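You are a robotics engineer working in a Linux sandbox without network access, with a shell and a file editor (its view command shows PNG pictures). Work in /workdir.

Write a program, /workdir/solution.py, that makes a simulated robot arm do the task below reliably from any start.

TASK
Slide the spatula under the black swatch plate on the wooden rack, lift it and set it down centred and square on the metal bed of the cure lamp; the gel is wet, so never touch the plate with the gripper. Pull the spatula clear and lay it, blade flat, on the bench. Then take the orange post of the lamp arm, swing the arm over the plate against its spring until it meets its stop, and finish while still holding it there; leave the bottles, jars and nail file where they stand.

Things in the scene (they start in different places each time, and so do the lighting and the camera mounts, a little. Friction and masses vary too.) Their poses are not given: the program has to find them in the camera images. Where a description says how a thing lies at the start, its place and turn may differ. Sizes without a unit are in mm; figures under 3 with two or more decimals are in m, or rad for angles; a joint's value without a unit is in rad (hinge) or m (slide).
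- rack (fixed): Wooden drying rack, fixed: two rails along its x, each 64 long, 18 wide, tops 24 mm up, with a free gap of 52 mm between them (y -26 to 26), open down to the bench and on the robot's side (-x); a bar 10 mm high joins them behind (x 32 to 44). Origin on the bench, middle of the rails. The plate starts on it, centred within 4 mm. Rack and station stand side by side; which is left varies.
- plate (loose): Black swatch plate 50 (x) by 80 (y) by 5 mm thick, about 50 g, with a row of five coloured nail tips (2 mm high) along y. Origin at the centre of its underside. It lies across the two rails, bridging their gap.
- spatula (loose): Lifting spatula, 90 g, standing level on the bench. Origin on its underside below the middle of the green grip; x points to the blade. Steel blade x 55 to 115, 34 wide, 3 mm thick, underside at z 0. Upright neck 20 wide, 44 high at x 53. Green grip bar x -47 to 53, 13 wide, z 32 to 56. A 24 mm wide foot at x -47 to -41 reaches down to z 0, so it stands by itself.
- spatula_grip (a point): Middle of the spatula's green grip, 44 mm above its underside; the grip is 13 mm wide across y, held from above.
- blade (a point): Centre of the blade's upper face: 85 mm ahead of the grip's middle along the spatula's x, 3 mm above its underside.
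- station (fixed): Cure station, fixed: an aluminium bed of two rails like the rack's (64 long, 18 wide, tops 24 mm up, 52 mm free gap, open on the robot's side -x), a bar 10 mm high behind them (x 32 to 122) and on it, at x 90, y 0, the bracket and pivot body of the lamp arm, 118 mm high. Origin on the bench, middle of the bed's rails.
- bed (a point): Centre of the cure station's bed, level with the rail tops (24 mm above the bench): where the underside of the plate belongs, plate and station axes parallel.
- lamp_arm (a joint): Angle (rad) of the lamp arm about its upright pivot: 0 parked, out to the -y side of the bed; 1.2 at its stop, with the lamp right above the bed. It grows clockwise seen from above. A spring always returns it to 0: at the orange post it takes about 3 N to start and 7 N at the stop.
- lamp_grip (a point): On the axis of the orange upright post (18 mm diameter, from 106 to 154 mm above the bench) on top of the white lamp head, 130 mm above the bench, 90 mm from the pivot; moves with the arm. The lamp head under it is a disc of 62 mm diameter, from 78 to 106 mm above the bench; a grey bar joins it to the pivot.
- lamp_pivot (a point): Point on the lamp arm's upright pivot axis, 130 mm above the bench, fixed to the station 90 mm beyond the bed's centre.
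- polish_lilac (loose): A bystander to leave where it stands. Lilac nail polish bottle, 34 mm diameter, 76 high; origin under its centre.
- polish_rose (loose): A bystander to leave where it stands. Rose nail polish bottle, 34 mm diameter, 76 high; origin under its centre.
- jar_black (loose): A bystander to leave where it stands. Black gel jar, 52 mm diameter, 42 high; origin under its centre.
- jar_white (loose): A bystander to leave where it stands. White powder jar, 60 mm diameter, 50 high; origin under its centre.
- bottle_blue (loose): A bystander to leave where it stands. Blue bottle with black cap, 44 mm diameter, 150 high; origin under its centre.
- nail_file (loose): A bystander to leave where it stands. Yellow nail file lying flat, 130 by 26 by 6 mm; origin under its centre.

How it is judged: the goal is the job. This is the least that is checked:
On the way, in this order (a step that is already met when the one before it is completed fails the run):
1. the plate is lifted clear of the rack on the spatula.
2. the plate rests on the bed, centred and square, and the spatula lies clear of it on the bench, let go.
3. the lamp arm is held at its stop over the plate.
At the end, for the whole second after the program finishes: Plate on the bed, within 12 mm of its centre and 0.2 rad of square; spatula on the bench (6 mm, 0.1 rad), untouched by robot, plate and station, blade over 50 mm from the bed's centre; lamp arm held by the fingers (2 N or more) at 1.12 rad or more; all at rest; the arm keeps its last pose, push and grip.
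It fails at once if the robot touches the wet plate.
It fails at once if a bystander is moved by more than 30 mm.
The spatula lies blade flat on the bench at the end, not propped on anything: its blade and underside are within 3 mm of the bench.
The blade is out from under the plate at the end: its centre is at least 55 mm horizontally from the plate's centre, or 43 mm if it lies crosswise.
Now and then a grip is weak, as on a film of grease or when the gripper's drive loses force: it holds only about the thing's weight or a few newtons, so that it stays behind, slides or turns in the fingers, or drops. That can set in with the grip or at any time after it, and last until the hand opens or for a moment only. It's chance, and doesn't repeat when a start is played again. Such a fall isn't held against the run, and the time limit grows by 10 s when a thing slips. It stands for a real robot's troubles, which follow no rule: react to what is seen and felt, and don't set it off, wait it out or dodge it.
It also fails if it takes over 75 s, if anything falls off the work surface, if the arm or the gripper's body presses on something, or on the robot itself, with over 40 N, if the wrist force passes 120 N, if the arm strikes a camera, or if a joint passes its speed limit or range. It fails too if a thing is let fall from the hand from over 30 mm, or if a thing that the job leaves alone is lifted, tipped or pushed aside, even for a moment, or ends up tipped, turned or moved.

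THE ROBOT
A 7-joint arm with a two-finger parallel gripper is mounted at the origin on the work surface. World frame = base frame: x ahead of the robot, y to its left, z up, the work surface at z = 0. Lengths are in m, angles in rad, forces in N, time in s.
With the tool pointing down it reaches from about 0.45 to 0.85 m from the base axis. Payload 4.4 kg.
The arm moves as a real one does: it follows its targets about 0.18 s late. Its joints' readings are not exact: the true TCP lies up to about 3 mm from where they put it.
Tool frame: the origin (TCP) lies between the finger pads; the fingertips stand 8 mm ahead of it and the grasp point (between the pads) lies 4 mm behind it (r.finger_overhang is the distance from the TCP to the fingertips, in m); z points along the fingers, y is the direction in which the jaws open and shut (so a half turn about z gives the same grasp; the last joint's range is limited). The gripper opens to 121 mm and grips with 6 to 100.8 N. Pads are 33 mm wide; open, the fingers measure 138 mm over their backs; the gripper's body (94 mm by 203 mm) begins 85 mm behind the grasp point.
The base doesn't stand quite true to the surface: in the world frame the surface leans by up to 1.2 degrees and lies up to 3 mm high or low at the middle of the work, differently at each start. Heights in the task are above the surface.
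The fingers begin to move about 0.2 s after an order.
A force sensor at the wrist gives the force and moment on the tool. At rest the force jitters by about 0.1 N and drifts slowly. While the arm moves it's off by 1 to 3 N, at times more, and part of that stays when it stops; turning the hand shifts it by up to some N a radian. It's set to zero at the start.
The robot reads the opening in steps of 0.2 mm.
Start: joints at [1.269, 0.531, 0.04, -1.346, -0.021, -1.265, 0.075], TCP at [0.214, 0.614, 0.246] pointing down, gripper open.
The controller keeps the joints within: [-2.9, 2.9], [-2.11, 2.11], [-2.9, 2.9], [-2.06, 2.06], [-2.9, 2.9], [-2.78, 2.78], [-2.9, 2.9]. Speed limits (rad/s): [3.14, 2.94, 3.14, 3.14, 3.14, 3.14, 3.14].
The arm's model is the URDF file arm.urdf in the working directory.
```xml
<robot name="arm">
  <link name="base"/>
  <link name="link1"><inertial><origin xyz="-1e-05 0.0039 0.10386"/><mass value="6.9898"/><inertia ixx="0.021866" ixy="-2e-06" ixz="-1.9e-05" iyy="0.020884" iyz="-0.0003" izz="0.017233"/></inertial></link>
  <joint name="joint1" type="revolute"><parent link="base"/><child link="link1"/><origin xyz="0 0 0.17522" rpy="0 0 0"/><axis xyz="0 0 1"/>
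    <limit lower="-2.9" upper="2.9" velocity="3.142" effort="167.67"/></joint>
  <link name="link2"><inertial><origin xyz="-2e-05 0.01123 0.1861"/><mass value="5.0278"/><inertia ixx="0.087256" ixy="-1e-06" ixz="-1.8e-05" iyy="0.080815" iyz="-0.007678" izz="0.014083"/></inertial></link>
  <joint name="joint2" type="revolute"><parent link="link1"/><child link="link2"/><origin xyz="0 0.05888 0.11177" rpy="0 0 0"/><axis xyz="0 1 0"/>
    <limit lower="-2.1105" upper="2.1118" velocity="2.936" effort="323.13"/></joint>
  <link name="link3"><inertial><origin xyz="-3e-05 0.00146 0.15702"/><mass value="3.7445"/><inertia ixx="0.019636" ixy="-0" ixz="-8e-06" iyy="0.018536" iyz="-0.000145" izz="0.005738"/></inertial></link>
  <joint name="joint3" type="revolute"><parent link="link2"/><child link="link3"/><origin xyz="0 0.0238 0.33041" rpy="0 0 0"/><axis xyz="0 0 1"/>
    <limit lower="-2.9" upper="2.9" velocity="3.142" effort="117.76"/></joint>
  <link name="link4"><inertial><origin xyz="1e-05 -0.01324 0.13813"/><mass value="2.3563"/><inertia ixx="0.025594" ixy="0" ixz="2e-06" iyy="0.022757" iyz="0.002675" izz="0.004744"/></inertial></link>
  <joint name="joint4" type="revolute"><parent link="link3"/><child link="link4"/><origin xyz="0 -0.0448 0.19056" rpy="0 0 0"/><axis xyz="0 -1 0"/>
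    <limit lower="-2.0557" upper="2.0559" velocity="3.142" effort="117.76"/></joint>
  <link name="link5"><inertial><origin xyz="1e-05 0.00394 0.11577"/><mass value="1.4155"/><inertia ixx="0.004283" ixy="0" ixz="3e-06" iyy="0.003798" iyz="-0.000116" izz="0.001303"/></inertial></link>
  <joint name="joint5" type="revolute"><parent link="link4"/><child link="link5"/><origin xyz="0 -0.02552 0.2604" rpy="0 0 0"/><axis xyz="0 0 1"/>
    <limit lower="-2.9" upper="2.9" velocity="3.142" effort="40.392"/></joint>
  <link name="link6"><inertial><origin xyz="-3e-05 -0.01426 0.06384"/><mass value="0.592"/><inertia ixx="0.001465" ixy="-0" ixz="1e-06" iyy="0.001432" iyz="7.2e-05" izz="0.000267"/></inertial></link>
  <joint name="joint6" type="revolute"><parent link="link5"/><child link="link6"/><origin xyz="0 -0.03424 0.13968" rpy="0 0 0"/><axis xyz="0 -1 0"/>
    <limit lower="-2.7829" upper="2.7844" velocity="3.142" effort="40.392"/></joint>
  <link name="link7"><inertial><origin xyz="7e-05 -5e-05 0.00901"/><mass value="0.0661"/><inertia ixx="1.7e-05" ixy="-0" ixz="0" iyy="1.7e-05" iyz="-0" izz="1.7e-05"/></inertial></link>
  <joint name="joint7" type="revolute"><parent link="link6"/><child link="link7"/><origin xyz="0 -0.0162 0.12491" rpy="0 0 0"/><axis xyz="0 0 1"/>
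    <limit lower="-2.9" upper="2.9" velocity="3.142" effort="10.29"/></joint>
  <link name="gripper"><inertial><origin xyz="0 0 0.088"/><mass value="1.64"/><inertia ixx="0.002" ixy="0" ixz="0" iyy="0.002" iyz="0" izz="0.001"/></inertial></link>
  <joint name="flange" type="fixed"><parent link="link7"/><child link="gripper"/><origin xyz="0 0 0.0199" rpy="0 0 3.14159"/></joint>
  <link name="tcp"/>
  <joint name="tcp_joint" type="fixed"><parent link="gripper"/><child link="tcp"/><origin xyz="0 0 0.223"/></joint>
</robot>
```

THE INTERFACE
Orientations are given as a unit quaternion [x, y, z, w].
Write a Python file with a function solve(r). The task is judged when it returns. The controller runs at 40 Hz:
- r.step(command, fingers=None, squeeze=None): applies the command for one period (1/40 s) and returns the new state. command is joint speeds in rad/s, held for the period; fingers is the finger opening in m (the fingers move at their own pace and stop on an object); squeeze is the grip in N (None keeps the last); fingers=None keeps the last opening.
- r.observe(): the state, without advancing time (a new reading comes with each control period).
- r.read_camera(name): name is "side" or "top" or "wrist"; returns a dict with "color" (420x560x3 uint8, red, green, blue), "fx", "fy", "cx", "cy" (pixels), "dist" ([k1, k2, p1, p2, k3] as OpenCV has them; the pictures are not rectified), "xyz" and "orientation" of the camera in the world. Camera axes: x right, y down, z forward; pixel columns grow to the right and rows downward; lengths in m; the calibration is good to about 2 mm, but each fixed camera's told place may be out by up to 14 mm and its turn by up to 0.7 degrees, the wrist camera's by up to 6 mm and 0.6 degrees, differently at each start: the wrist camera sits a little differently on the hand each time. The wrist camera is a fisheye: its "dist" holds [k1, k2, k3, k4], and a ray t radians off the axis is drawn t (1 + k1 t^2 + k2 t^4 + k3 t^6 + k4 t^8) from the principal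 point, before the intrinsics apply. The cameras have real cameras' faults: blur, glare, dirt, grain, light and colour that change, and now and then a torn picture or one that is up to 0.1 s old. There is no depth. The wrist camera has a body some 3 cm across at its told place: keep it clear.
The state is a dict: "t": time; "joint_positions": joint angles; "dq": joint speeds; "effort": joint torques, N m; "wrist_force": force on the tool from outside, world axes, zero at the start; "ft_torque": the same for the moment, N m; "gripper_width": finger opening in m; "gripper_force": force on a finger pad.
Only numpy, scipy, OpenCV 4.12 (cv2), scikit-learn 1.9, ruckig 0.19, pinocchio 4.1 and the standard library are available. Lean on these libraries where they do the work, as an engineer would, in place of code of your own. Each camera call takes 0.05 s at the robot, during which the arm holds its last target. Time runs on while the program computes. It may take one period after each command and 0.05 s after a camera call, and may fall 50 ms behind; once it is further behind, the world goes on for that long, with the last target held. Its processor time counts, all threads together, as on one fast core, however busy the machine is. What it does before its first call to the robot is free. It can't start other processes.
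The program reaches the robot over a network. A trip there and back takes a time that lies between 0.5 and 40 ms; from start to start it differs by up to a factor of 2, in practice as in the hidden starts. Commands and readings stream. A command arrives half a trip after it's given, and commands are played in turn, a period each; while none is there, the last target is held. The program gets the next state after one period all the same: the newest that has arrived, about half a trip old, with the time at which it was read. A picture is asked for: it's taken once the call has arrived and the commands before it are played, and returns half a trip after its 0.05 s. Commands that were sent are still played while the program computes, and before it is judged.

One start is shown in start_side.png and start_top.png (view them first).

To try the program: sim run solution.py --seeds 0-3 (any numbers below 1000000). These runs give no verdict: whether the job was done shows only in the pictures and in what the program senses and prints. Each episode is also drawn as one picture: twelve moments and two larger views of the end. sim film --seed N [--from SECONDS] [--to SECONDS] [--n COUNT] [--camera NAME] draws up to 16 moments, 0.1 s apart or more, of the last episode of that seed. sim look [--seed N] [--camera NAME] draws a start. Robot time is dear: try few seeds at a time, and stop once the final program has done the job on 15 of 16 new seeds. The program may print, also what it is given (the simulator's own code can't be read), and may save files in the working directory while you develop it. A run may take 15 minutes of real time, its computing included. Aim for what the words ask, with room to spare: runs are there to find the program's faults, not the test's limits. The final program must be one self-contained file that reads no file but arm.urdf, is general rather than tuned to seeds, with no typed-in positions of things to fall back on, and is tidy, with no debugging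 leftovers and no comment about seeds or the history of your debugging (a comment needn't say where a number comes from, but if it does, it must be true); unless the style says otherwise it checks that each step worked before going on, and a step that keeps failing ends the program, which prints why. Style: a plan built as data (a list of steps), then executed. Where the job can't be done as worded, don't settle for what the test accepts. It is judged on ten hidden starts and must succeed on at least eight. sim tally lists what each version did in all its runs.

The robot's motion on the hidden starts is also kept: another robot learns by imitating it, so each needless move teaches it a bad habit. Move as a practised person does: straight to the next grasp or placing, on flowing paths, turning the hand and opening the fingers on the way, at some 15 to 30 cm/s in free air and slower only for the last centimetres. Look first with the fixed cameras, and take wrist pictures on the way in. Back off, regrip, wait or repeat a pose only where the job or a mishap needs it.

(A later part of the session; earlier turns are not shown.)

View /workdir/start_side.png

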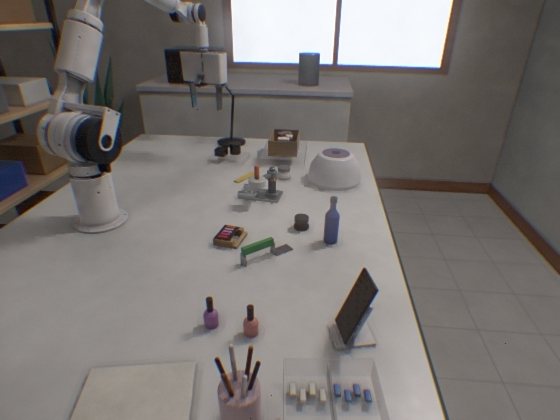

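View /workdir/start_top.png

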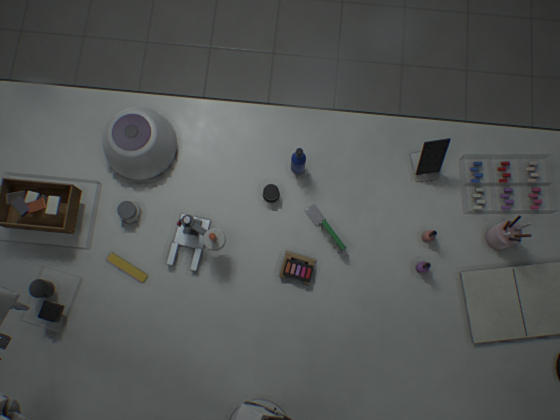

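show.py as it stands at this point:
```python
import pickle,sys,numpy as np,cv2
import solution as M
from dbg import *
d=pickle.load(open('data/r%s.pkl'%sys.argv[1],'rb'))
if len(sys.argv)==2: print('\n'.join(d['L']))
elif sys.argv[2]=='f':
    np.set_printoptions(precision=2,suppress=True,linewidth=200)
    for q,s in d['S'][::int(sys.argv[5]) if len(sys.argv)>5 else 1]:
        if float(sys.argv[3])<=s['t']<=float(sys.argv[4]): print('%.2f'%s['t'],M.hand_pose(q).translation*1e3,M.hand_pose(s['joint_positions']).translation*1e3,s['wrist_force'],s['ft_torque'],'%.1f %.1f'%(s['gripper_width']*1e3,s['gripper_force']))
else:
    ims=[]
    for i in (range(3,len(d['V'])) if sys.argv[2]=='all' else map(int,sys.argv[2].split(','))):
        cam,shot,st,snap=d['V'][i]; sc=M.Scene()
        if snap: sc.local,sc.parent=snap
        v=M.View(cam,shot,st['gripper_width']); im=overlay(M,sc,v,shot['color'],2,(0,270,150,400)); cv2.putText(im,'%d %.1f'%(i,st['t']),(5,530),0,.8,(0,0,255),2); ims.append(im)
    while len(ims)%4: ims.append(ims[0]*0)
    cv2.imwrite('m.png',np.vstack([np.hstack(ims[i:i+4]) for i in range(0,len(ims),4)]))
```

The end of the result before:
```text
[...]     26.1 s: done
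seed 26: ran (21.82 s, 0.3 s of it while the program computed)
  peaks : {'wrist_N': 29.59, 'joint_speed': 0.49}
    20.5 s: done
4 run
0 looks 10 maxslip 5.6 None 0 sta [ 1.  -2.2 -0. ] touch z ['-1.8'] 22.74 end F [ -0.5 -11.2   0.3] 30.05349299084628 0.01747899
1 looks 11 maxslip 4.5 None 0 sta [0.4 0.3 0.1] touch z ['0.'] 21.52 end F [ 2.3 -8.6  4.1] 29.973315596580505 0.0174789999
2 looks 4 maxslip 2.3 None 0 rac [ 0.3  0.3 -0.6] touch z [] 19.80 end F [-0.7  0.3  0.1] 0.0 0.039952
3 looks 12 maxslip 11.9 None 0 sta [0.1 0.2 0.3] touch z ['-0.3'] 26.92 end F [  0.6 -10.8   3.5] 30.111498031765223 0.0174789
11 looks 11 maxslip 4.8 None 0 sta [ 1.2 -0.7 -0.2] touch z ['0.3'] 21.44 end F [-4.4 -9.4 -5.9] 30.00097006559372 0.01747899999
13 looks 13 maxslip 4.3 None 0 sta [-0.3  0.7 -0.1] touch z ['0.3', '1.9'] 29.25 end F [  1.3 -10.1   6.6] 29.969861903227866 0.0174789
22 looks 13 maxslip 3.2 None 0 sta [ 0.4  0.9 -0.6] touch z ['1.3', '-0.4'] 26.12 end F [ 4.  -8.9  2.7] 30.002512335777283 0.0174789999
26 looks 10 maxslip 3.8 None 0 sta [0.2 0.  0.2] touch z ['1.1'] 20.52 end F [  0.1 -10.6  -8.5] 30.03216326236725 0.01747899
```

```bash
cd /workdir; python show.py 2 | cut -c1-200; python show.py 2 f 5.8 8 2; python show.py 3 | cut -c1-200|head -24; python show.py 2 all; sim film --seed 2 --from 6 --to 9 --n 12
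cat > peak.py <<'E'
import pickle,sys,numpy as np
for s in sys.argv[1:]:
    d=pickle.load(open('data/r%s.pkl'%s,'rb')); F=np.array([x['wrist_force'] for _,x in d['S']]); i=np.argmax(np.linalg.norm(F,axis=1)); t=d['S'][i][1]['t']
    print(s,round(t,2),F[i].round(1),[l[:40] for l in d['L'] if '==' in l and float(l.split()[0])<=t][-1])
E
python peak.py 0 1 3 11 13 22 26
```

View /workdir/m.png

```text
 0.00 == find everything F [0. 0. 0.] w 121.2 goal [214.  613.4 245.8  70.8   0.1   0.    0.4]
 0.20 == take the spatula F [-0.1 -0.1 -0.1] w 121.2 goal [214.  613.4 245.8  70.8   0.1   0.    0.4]
 4.25 look#3 v0.16 pla 0.43/2 rac 0.41/1 lam 0.42/2 sta 0.48/6 spa 0.66/1 | plate rac [ 0.2 -0.1 -0.6] bench [-1.5 -0.1  0.6] cam [ 1.2  1.8 -1.3]
        correct [ -3.6 -10.1  -0.8   0.4  -0.    0. ]
 4.76 look#4 v0.08 pla 0.43/1 rac 0.39/1 lam 0.41/3 sta 0.37/4 spa 0.60/2 | plate rac [ 0.3  0.3 -0.6] bench [-1.6 -0.1  0.4] cam [ 1.2  1.8 -1.6]
        correct [-1.  -0.   0.   0.3 -0.   0.2]
 6.03 == slide the blade under the plate F [-0.4  0.7  1.3] w 12.7 goal [ 545.9  -82.1   39.  -169.6   20.2   -0.4   -8. ]
 6.95 look#5 v0.12 spa 0.58/2 SLIP[ 0.1 -0.  -2.3] pla 0.22/1 rac 0.19/0 lam 0.32/2 sta 0.34/4 spa 0.56/2 | plate rac [ 0.3  0.3 -0.6] bench [-1.7 -0.2  0.4] cam [-0.8  2.  -1.7]
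 7.12 look#5 v0.11 | plate rac [ 0.3  0.3 -0.6] bench [-1.7 -0.2  0.4] cam [-0.8  2.  -1.7]
 7.12 == recover F [ 0.6  0.2 -0.5] w 12.9 goal [ 463.2  -36.6   78.1 -123.2   20.2   -0.2   -5.7]
13.56 == recover F [-0.7  0.3  0.3] w 40.0 goal [ 502.   -49.8  297.8 -123.1   20.5    0.    -5.7]
16.70 == recover F [-0.7  0.3  0.2] w 40.0 goal [ 502.   -50.6  344.7 -123.1   20.5    0.    -5.7]
19.80 end F [-0.7  0.3  0.1] 0.0 0.039952
5.81 [545.9  -82.12  38.98] [545.7  -82.43  40.51] [-0.36  0.46 -0.24] [-0.15  0.58  0.01] 40.0 0.0
5.86 [545.9  -82.12  38.98] [546.04 -82.33  40.25] [-0.53  0.19  0.15] [-0.15  0.58  0.02] 37.2 0.0
5.91 [545.9  -82.12  38.98] [546.31 -82.23  40.18] [-0.37  0.37  0.2 ] [-0.16  0.58  0.02] 31.1 0.0
5.96 [545.9  -82.12  38.98] [546.49 -82.17  40.16] [-0.55  0.52  0.18] [-0.15  0.58  0.01] 23.4 0.0
6.01 [545.9  -82.12  38.98] [546.59 -82.15  40.15] [-0.34  0.26  0.37] [-0.17  0.56  0.01] 15.4 0.0
6.06 [545.9  -82.12  38.98] [546.66 -82.1   40.13] [-1.43  0.23  2.96] [-0.12  0.58  0.03] 12.7 70.0
6.11 [545.9  -82.12  39.8 ] [546.7  -82.09  40.13] [-1.74  0.43  4.51] [-0.11  0.54  0.02] 12.7 70.0
6.16 [545.9  -82.13  42.5 ] [546.73 -82.1   40.13] [-1.48  0.42  3.39] [-0.15  0.58  0.  ] 12.7 70.0
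6.21 [545.9  -82.12  47.56] [546.69 -82.13  40.16] [-0.01  0.8  -1.12] [-0.14  0.61  0.02] 12.7 70.0
6.26 [545.9  -82.12  54.55] [546.07 -82.49  40.73] [-0.28 -0.12 -1.83] [-0.2   0.7   0.01] 12.7 70.0
6.31 [545.9  -82.12  62.29] [545.34 -82.73  42.73] [-0.58  0.49 -2.48] [-0.2   0.74  0.  ] 12.7 70.0
6.36 [545.9  -82.12  69.33] [545.   -82.81  46.63] [-0.92  0.75 -2.25] [-0.19  0.71  0.  ] 12.7 70.0
6.41 [545.69 -82.02  74.48] [545.11 -82.79  52.12] [-0.7   0.21 -1.82] [-0.18  0.69  0.01] 12.7 70.0
6.46 [544.93 -81.59  77.26] [545.45 -82.64  58.46] [-0.31  0.72 -0.79] [-0.17  0.65  0.01] 12.7 70.0
6.51 [543.3  -80.68  78.1 ] [545.81 -82.49  64.75] [-0.16  0.52 -0.25] [-0.15  0.62  0.02] 12.7 70.0
6.56 [540.59 -79.18  78.14] [545.89 -82.58  70.17] [ 0.46  0.28 -0.17] [-0.17  0.59  0.01] 12.7 70.0
6.61 [536.75 -77.08  78.14] [545.4  -82.51  74.06] [-0.84 -0.27 -0.62] [-0.21  0.66 -0.01] 12.7 70.0
6.66 [531.82 -74.37  78.14] [544.53 -81.47  76.5 ] [ 0.18 -0.22 -0.34] [-0.21  0.52 -0.02] 12.7 70.0
6.71 [526.   -71.16  78.14] [542.34 -79.57  77.6 ] [ 1.07  0.65 -1.01] [-0.2   0.56 -0.01] 12.7 70.0
6.76 [519.6  -67.64  78.14] [538.83 -77.35  77.95] [ 0.93  0.59 -0.78] [-0.22  0.58 -0.01] 12.7 70.0
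6.81 [512.97 -63.99  78.14] [534.34 -74.92  78.04] [ 1.09  0.8  -0.23] [-0.24  0.59  0.01] 12.7 70.0
6.86 [506.34 -60.34  78.14] [529.12 -72.23  78.08] [ 0.36  0.41 -0.6 ] [-0.28  0.6   0.  ] 12.7 70.0
6.97 [499.7  -56.68  78.14] [515.84 -65.26  78.39] [-1.73  0.21 -1.27] [-0.31  0.71  0.05] 12.9 39.3
7.03 [493.07 -53.03  78.14] [511.5  -62.89  78.76] [-0.41  0.96 -0.88] [-0.35  0.58  0.01] 12.9 10.3
7.08 [486.43 -49.38  78.14] [507.31 -60.78  78.92] [ 0.1   0.28 -0.79] [-0.42  0.5  -0.  ] 12.9 8.2
7.12 [479.8  -45.73  78.14] [502.36 -58.27  78.8 ] [ 0.63  0.16 -0.55] [-0.44  0.49 -0.  ] 12.9 8.0
7.17 [473.38 -42.19  78.14] [496.72 -55.25  78.58] [ 0.12  0.18 -1.07] [-0.47  0.5  -0.  ] 12.7 70.0
7.22 [468.15 -39.31  78.14] [490.78 -51.88  78.47] [-0.46  0.3  -0.91] [-0.5  0.5  0. ] 12.7 70.0
7.28 [464.82 -37.47  78.14] [484.79 -48.47  78.45] [-0.64 -0.56 -0.05] [-0.51  0.49  0.01] 12.7 70.0
7.33 [463.43 -36.71  78.14] [479.23 -45.26  78.54] [-1.62  0.43 -1.02] [-0.52  0.5   0.03] 12.7 70.0
7.38 [463.22 -36.59  78.14] [474.58 -42.56  78.71] [-1.42  0.7  -0.58] [-0.51  0.48  0.05] 12.7 70.0
7.42 [463.25 -36.63  78.14] [471.12 -40.58  78.88] [-1.34 -0.13 -1.02] [-0.53  0.46  0.03] 12.7 70.0
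7.47 [463.51 -36.89  78.14] [468.77 -39.32  79.01] [-0.93  0.18 -0.76] [-0.54  0.43  0.03] 12.7 70.0
7.53 [464.18 -37.56  78.14] [467.23 -38.6   79.03] [-0.54  0.47 -0.55] [-0.55  0.4   0.02] 12.7 70.0
7.58 [465.4  -38.78  78.14] [466.24 -38.23  78.97] [-0.53  0.3  -0.59] [-0.57  0.39  0.01] 12.7 70.0
7.62 [467.22 -40.6   78.14] [465.48 -38.08  78.8 ] [-0.78  0.35 -0.93] [-0.57  0.4   0.03] 12.7 70.0
7.67 [469.63 -43.01  78.14] [465.21 -38.23  78.81] [-1.15  0.52 -0.95] [-0.55  0.44  0.03] 12.7 70.0
7.72 [472.52 -45.91  78.14] [465.96 -38.99  78.92] [-1.23  0.53 -1.29] [-0.54  0.43  0.03] 12.7 70.0
7.78 [475.74 -49.13  78.14] [467.57 -40.44  79.  ] [-1.29  1.03 -1.08] [-0.55  0.39  0.03] 12.7 70.0
7.83 [479.06 -52.45  78.14] [469.75 -42.46  79.  ] [-1.38  0.41 -0.62] [-0.56  0.4   0.02] 12.7 70.0
7.88 [482.27 -55.66  78.14] [472.34 -44.98  78.93] [-1.15  0.33 -0.78] [-0.56  0.39  0.02] 12.7 70.0
7.92 [485.16 -58.54  78.14] [475.2  -47.88  78.82] [-1.02  0.38 -0.64] [-0.58  0.37  0.01] 12.7 70.0
7.97 [487.55 -60.93  78.14] [478.17 -50.97  78.68] [-0.92  0.28 -0.64] [-0.59  0.35  0.  ] 12.7 70.0
 0.00 == find everything F [0. 0. 0.] w 121.2 goal [214.1 613.7 246.5  70.8   0.    0.    0.4]
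 0.20 == take the spatula F [-0.  -0.1  0. ] w 121.2 goal [214.1 613.7 246.5  70.8   0.    0.    0.4]
 3.97 look#3 v0.16 pla 0.63/1 rac 0.46/2 spa 0.49/1 | plate rac [-1.5 -1.  -0.1] bench [-1.3 -0.5 -0.2] cam [ 0.2  1.2 -0.8]
        correct [-2.4 -4.  -0.4  0.2 -0.1  0.1]
 4.47 look#4 v0.07 pla 0.75/1 rac 0.53/1 spa 0.51/1 | plate rac [-2.7 -0.8 -0.4] bench [-1.4 -0.4 -0.2] cam [ 0.2  1.2 -0.9]
        correct [-0.9  1.1  0.   0.2 -0.1 -0. ]
 5.75 == slide the blade under the plate F [-0.8 -0.9  0.3] w 12.7 goal [ 540.3  -51.3   40.  -129.4   20.1    0.5    0. ]
 6.85 look#5 v0.14 spa 0.52/2 SLIP[-3.3  0.  -2.9] pla 0.71/0 rac 0.49/1 spa 0.52/2 | plate rac [-3.  -0.9 -0.5] bench [-1.6 -0.4 -0.2] cam [ 0.2  1.1 -1.5]
 8.57 look#6 v0.03 spa 0.56/1 SLIP[-2.1 -0.  -3.9] pla 0.67/2 rac 0.55/0 lam 0.34/5 sta 0.33/6 spa 0.54/1 | plate rac [-3.4 -0.7 -0.5] bench [-1.5 -0.2 -0.3] cam [ 0.5  0.9 -1. ]
        correct [-0.8  1.4  1.  -0.1  0.5 -0.1]
 9.08 look#8 v0.05 spa 0.55/2 SLIP[ 1.5  0.  11. ] spa 0.51/3 SLIP[ 1.9  0.  11.7] | plate rac [-3.4 -0.7 -0.5] bench [-1.5 -0.2 -0.3] cam [ 0.5  0.9 -1. ]
 9.08 == recover F [ 0.1 -0.1 -1.7] w 12.7 goal [ 392.4 -173.4   50.8    1.6   20.1   -0.3    0. ]
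11.57 == take the spatula F [-0.1 -0.4 -0.3] w 39.5 goal [ 392.3 -173.4   40.1    1.6   20.1   -0.3   -0. ]
11.99 look#10 v0.02 pla 0.74/0 rac 0.58/0 lam 0.36/8 sta 0.33/8 spa 0.47/1 | plate rac [-3.2 -0.8 -0.2] bench [-1.5 -0.3 -0.3] cam [ 1.   1.  -1.2]
        correct [-0.1 -0.2 -0.1 -0.1  0.2  0.2]
12.72 == slide the blade under the plate F [-0.1 -0.1 -0.9] w 12.7 goal [ 402.2 -175.7   39.4    1.8   20.     0.4    0. ]
13.12 look#11 v0.03 spa 0.50/1 SLIP[-0.7 -0.  -2.5] pla 0.73/0 rac 0.58/0 lam 0.36/5 sta 0.32/13 spa 0.50/2 | plate rac [-3.2 -0.8 -0.3] bench [-1.6 -0.3 -0.3] cam [ 0.9  1.  -1.2]
14.03 == lift the plate F [-0.3 -0.1 -1.1] w 12.7 goal [ 466.1 -171.2   50.7    1.5   19.6   -0.3    0. ]
15.03 look#12 v0.04 pla 0.83/3 SLIP[ 0.7 -0.  -0. ] pla 0.80/3 rac 0.54/1 lam 0.48/5 sta 0.34/5 spa 0.57/4 | plate spa [89.2  0.5 -0.3] bench [-1.8 -0.4 -0.4] cam [ 1.   1.  -1.6]
15.03 == carry it to the bed F [-0.1 -0.6 -1.8] w 12.7 goal [ 466.  -171.    78.7    1.5   19.6   -0.3    0. ]
16.34 look#13 v0.20 pla 0.72/5 SLIP[ 0.6 -0.  -0.2] pla 0.68/3 rac 0.51/4 lam 0.31/3 sta 0.44/1 spa 0.51/5 | plate spa [89.5  0.4 -0.2] bench [-1.9 -0.5 -0.3] cam [ 1.   1.  -1.9]
17.36 look#14 v0.02 pla 0.76/4 SLIP[ 1.8 -0.   3. ] pla 0.72/2 rac 0.50/7 lam 0.40/14 sta 0.41/4 spa 0.54/2 | plate spa [89.7  0.5 -0.2] bench [-1.7 -0.8 -0. ] cam [ 0.3  0.7 -1.9]
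        correct [ 0.5 -2.1  1.1 -0.1  0.4  0.4]
17.36 == set it down F [ 0.  -0.3 -1.7] w 12.7 goal [471.1 143.9  80.7  -7.1  19.9  -0.    0. ]
picture: /workdir/pics/part_0_2.png
0 19.72 [-11.5   3.4   7. ] 16.27 == take the post F [ 0.9 -1.2 -0.3
1 14.92 [ 2.1  0.3 15.5] 12.93 == lay the spatula down F [-0.6  0
3 20.27 [ 2.8 -2.3 27. ] 18.26 == lay the spatula down F [ 0.3 -0
11 14.68 [ 4.1  4.6 35.1] 12.73 == lay the spatula down F [-0.   0
13 12.04 [-1.3 -0.  24.3]  6.08 == change the grip F [ 0.8 -1.   3
22 19.61 [ 3.2  1.9 24.1] 17.62 == lay the spatula down F [-0.   0
26 13.78 [ 2.9  3.5 31.4] 11.97 == lay the spatula down F [-0.1 -0
```

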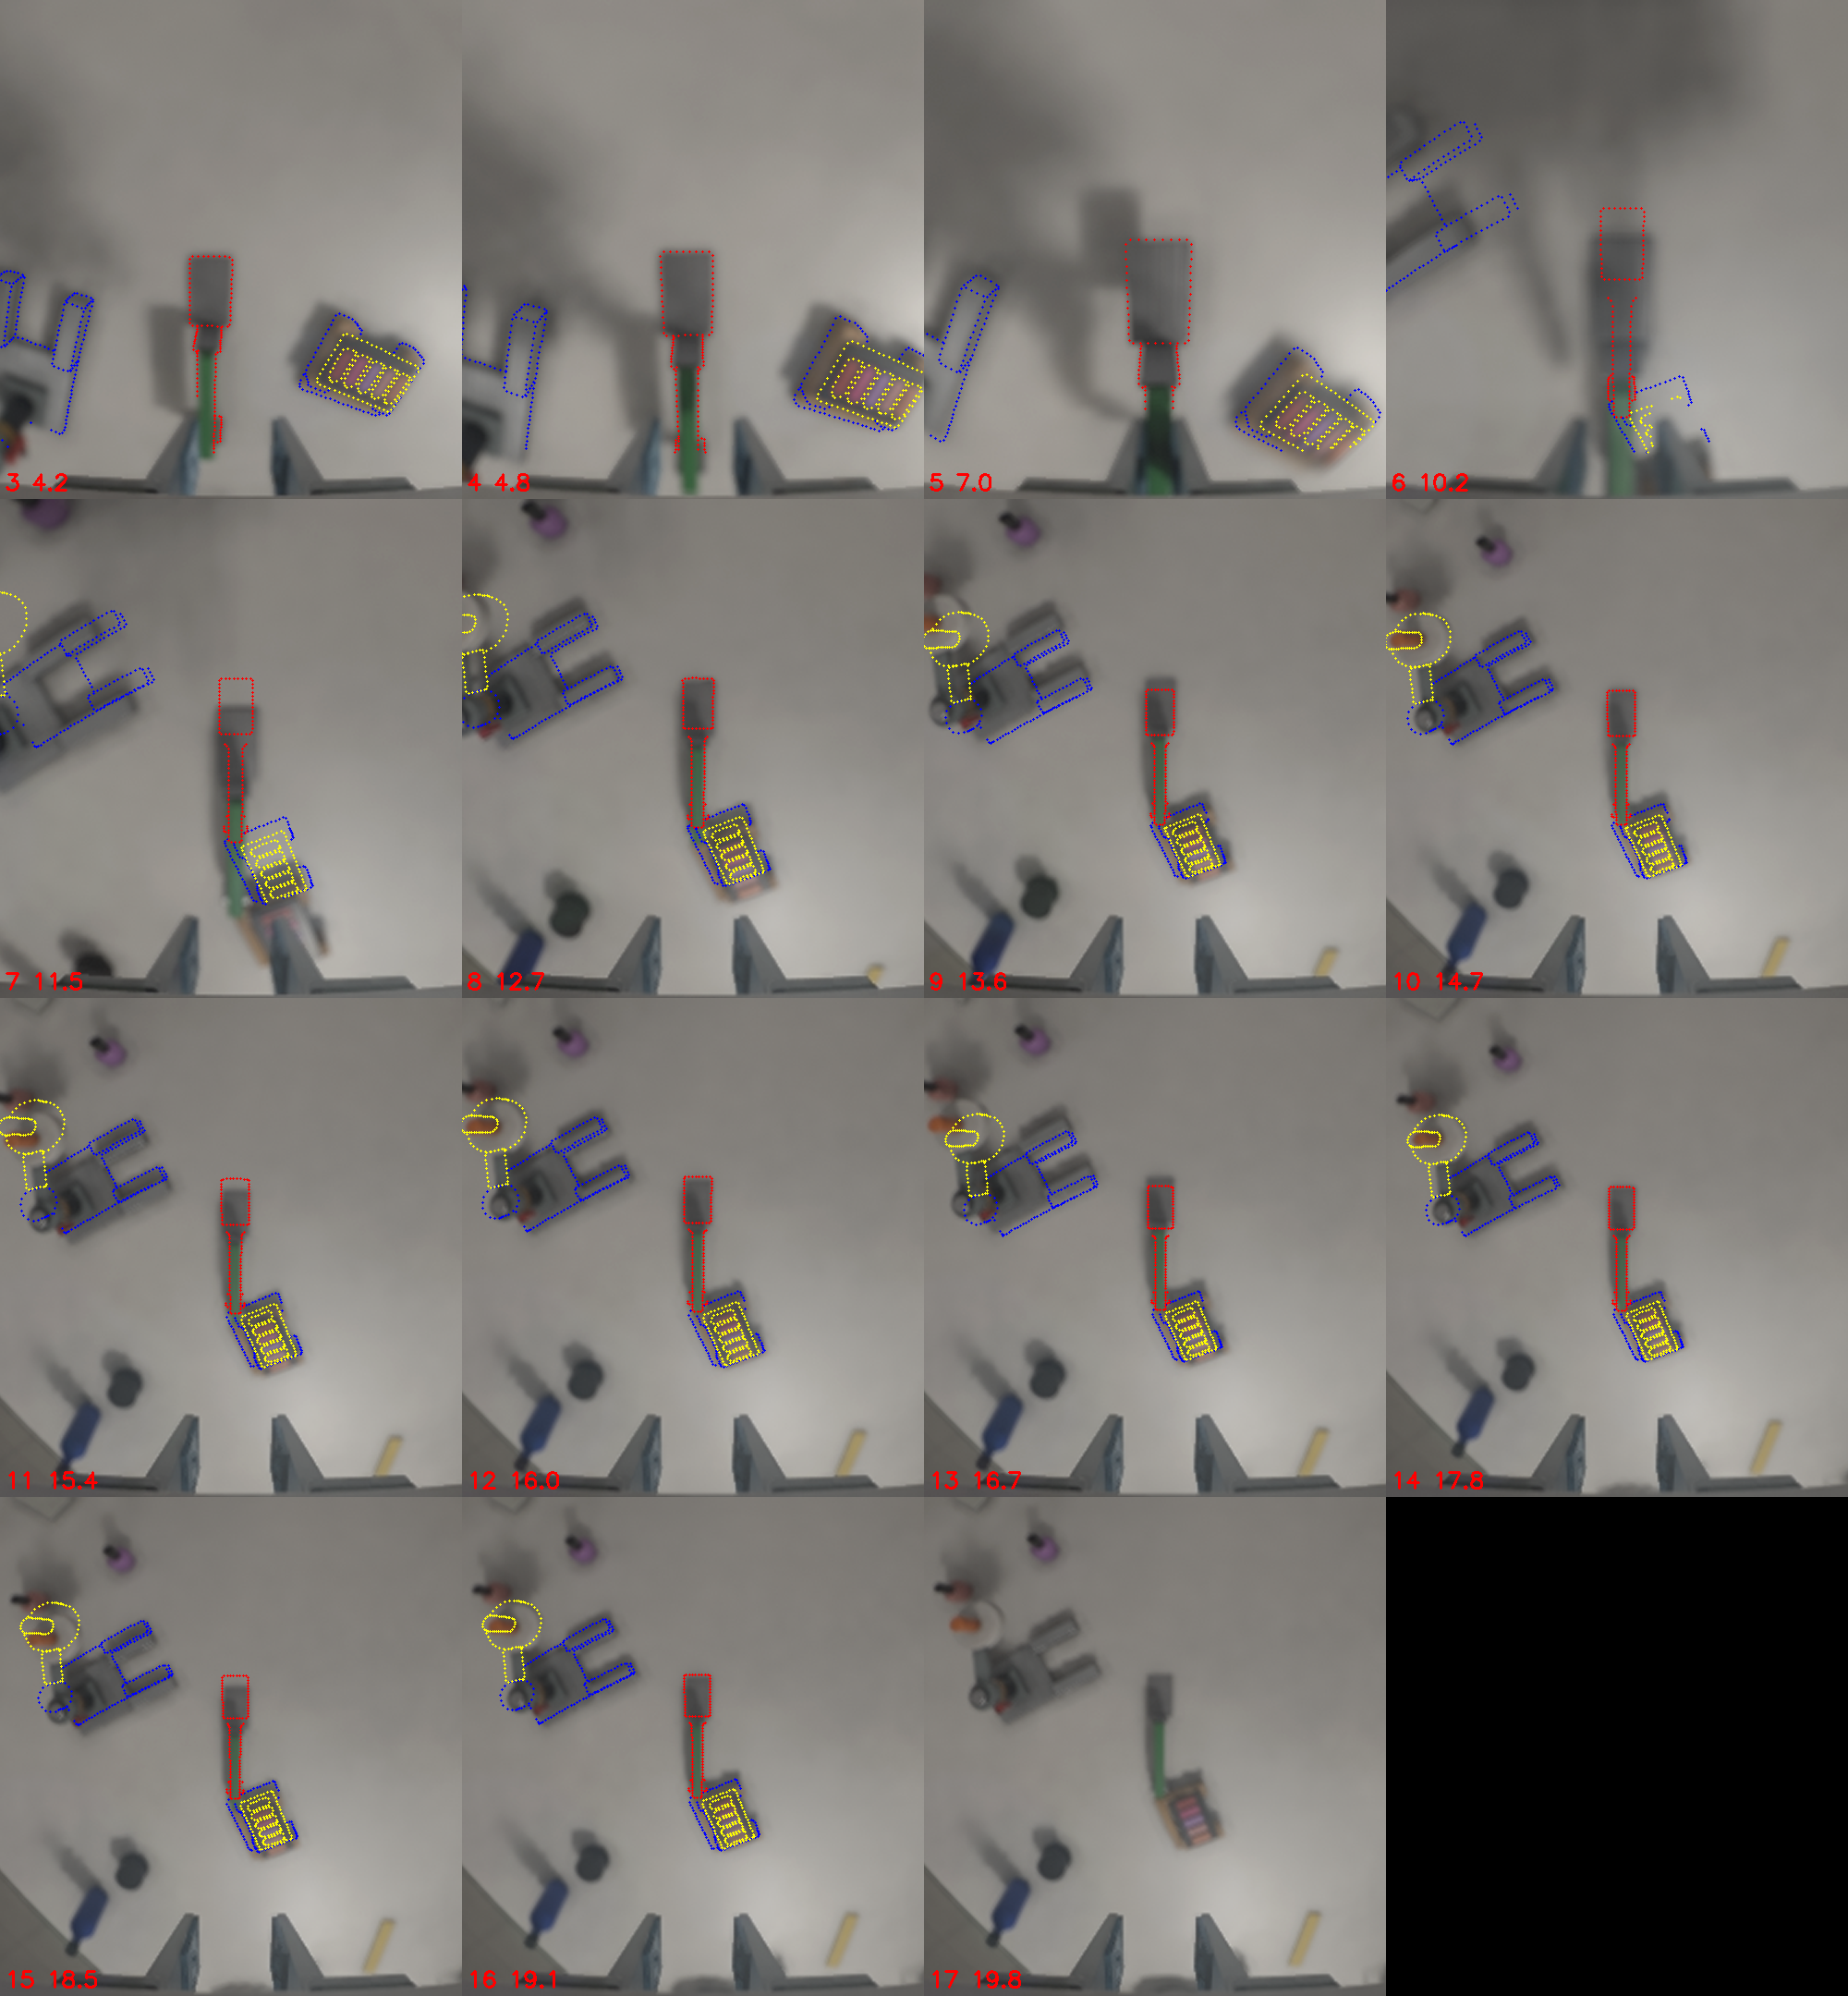

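```bash
cd /workdir; python show.py 3 6,7,8,11; python show.py 11 f 14.3 15.0
```

View /workdir/m.png

```text
14.30 [ 313.5  -200.25   39.86] [ 313.65 -200.45   42.29] [-0.13  0.51 -0.63] [-0.11 -0.63  0.01] 12.7 69.9
14.32 [ 313.51 -200.25   39.52] [ 313.64 -200.44   41.96] [-0.1   0.38 -0.68] [-0.11 -0.63  0.  ] 12.7 69.9
14.35 [ 313.51 -200.25   39.17] [ 313.64 -200.42   41.65] [-0.17  0.61 -0.65] [-0.11 -0.63  0.01] 12.7 69.9
14.38 [ 313.51 -200.25   38.82] [ 313.67 -200.41   41.35] [-0.18  0.34 -0.66] [-0.12 -0.63  0.  ] 12.7 69.9
14.40 [ 313.52 -200.25   38.47] [ 313.68 -200.4    41.06] [-0.16  0.33 -0.47] [-0.11 -0.63  0.01] 12.7 69.9
14.43 [ 313.52 -200.26   38.12] [ 313.7  -200.39   40.75] [-0.19  0.44 -0.48] [-0.11 -0.64  0.01] 12.7 69.9
14.45 [ 313.52 -200.26   37.77] [ 313.72 -200.38   40.44] [-0.11  0.44 -0.36] [-0.11 -0.64  0.  ] 12.7 69.9
14.47 [ 313.53 -200.26   37.42] [ 313.74 -200.38   40.13] [-0.07  0.42 -0.38] [-0.12 -0.63  0.01] 12.7 69.9
14.50 [ 313.53 -200.26   37.07] [ 313.75 -200.37   39.8 ] [-0.08  0.27 -0.39] [-0.11 -0.63  0.01] 12.7 69.9
14.53 [ 313.53 -200.26   36.72] [ 313.76 -200.36   39.47] [ 0.    0.2  -0.28] [-0.11 -0.63  0.02] 12.7 69.9
14.55 [ 313.54 -200.26   36.37] [ 313.76 -200.35   39.13] [-0.07  0.07 -0.39] [-0.11 -0.63  0.01] 12.7 69.9
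14.57 [ 313.54 -200.27   36.02] [ 313.76 -200.35   38.79] [-0.04  0.19  0.49] [-0.1  -0.62  0.  ] 12.7 69.9
14.60 [ 313.54 -200.27   35.67] [ 313.7  -200.31   38.62] [ 3.3   3.15 24.41] [ 0.69  0.35 -0.26] 12.7 69.9
14.62 [ 313.58 -200.28   36.36] [ 313.69 -200.31   38.6 ] [ 5.2   4.08 34.63] [ 0.94  0.65 -0.37] 12.7 69.9
14.65 [ 313.68 -200.31   38.24] [ 313.69 -200.31   38.6 ] [ 3.88  4.39 33.24] [ 1.    0.79 -0.42] 12.7 69.9
14.68 [ 313.7  -200.31   38.62] [ 313.69 -200.32   38.6 ] [ 4.15  4.64 35.07] [ 1.07  0.85 -0.45] 12.7 69.9
14.70 [ 313.7  -200.31   38.62] [ 313.69 -200.33   38.6 ] [ 3.84  4.64 32.78] [ 1.03  0.74 -0.43] 12.7 69.9
14.72 [ 313.7  -200.31   38.62] [ 313.69 -200.33   38.61] [ 3.79  4.43 31.2 ] [ 1.    0.63 -0.42] 12.7 69.9
14.75 [ 313.7  -200.31   38.62] [ 313.7  -200.33   38.62] [ 2.88  3.98 26.72] [ 0.8   0.5  -0.35] 12.7 69.9
14.78 [ 313.7  -200.31   38.62] [ 313.71 -200.33   38.64] [ 1.48  3.01 20.55] [ 0.56  0.34 -0.27] 12.7 69.9
14.80 [ 313.7  -200.31   38.62] [ 313.72 -200.33   38.66] [ 0.3   2.33 15.7 ] [ 0.35  0.23 -0.21] 12.7 69.9
14.82 [ 313.7  -200.31   38.62] [ 313.77 -200.35   38.59] [ 0.45 -0.12 -0.81] [-0.18 -0.68  0.04] 13.4 0.0
14.85 [ 313.7  -200.31   38.62] [ 313.87 -200.44   38.5 ] [-0.2   0.68  0.36] [-0.09 -0.58  0.  ] 15.4 0.0
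14.88 [ 313.7  -200.31   38.62] [ 313.9  -200.49   38.44] [-0.08  0.4   0.04] [-0.1  -0.58  0.01] 18.4 0.0
14.90 [ 313.7  -200.31   38.62] [ 313.87 -200.48   38.44] [0.07 0.52 0.8 ] [-0.1  -0.57 -0.  ] 21.8 0.0
14.93 [ 313.7  -200.31   38.62] [ 313.84 -200.47   38.43] [-0.07  0.43  0.47] [-0.1  -0.57  0.01] 25.4 0.0
14.95 [ 313.7  -200.31   38.62] [ 313.82 -200.46   38.43] [-0.02  0.43  0.53] [-0.1  -0.57  0.01] 29.3 0.0
14.97 [ 313.7  -200.31   38.77] [ 313.81 -200.46   38.42] [0.04 0.35 0.39] [-0.09 -0.56  0.  ] 33.1 0.0
15.00 [ 313.7  -200.31   39.1 ] [ 313.81 -200.46   38.43] [-0.05  0.43  0.36] [-0.09 -0.58  0.01] 36.1 0.0
```

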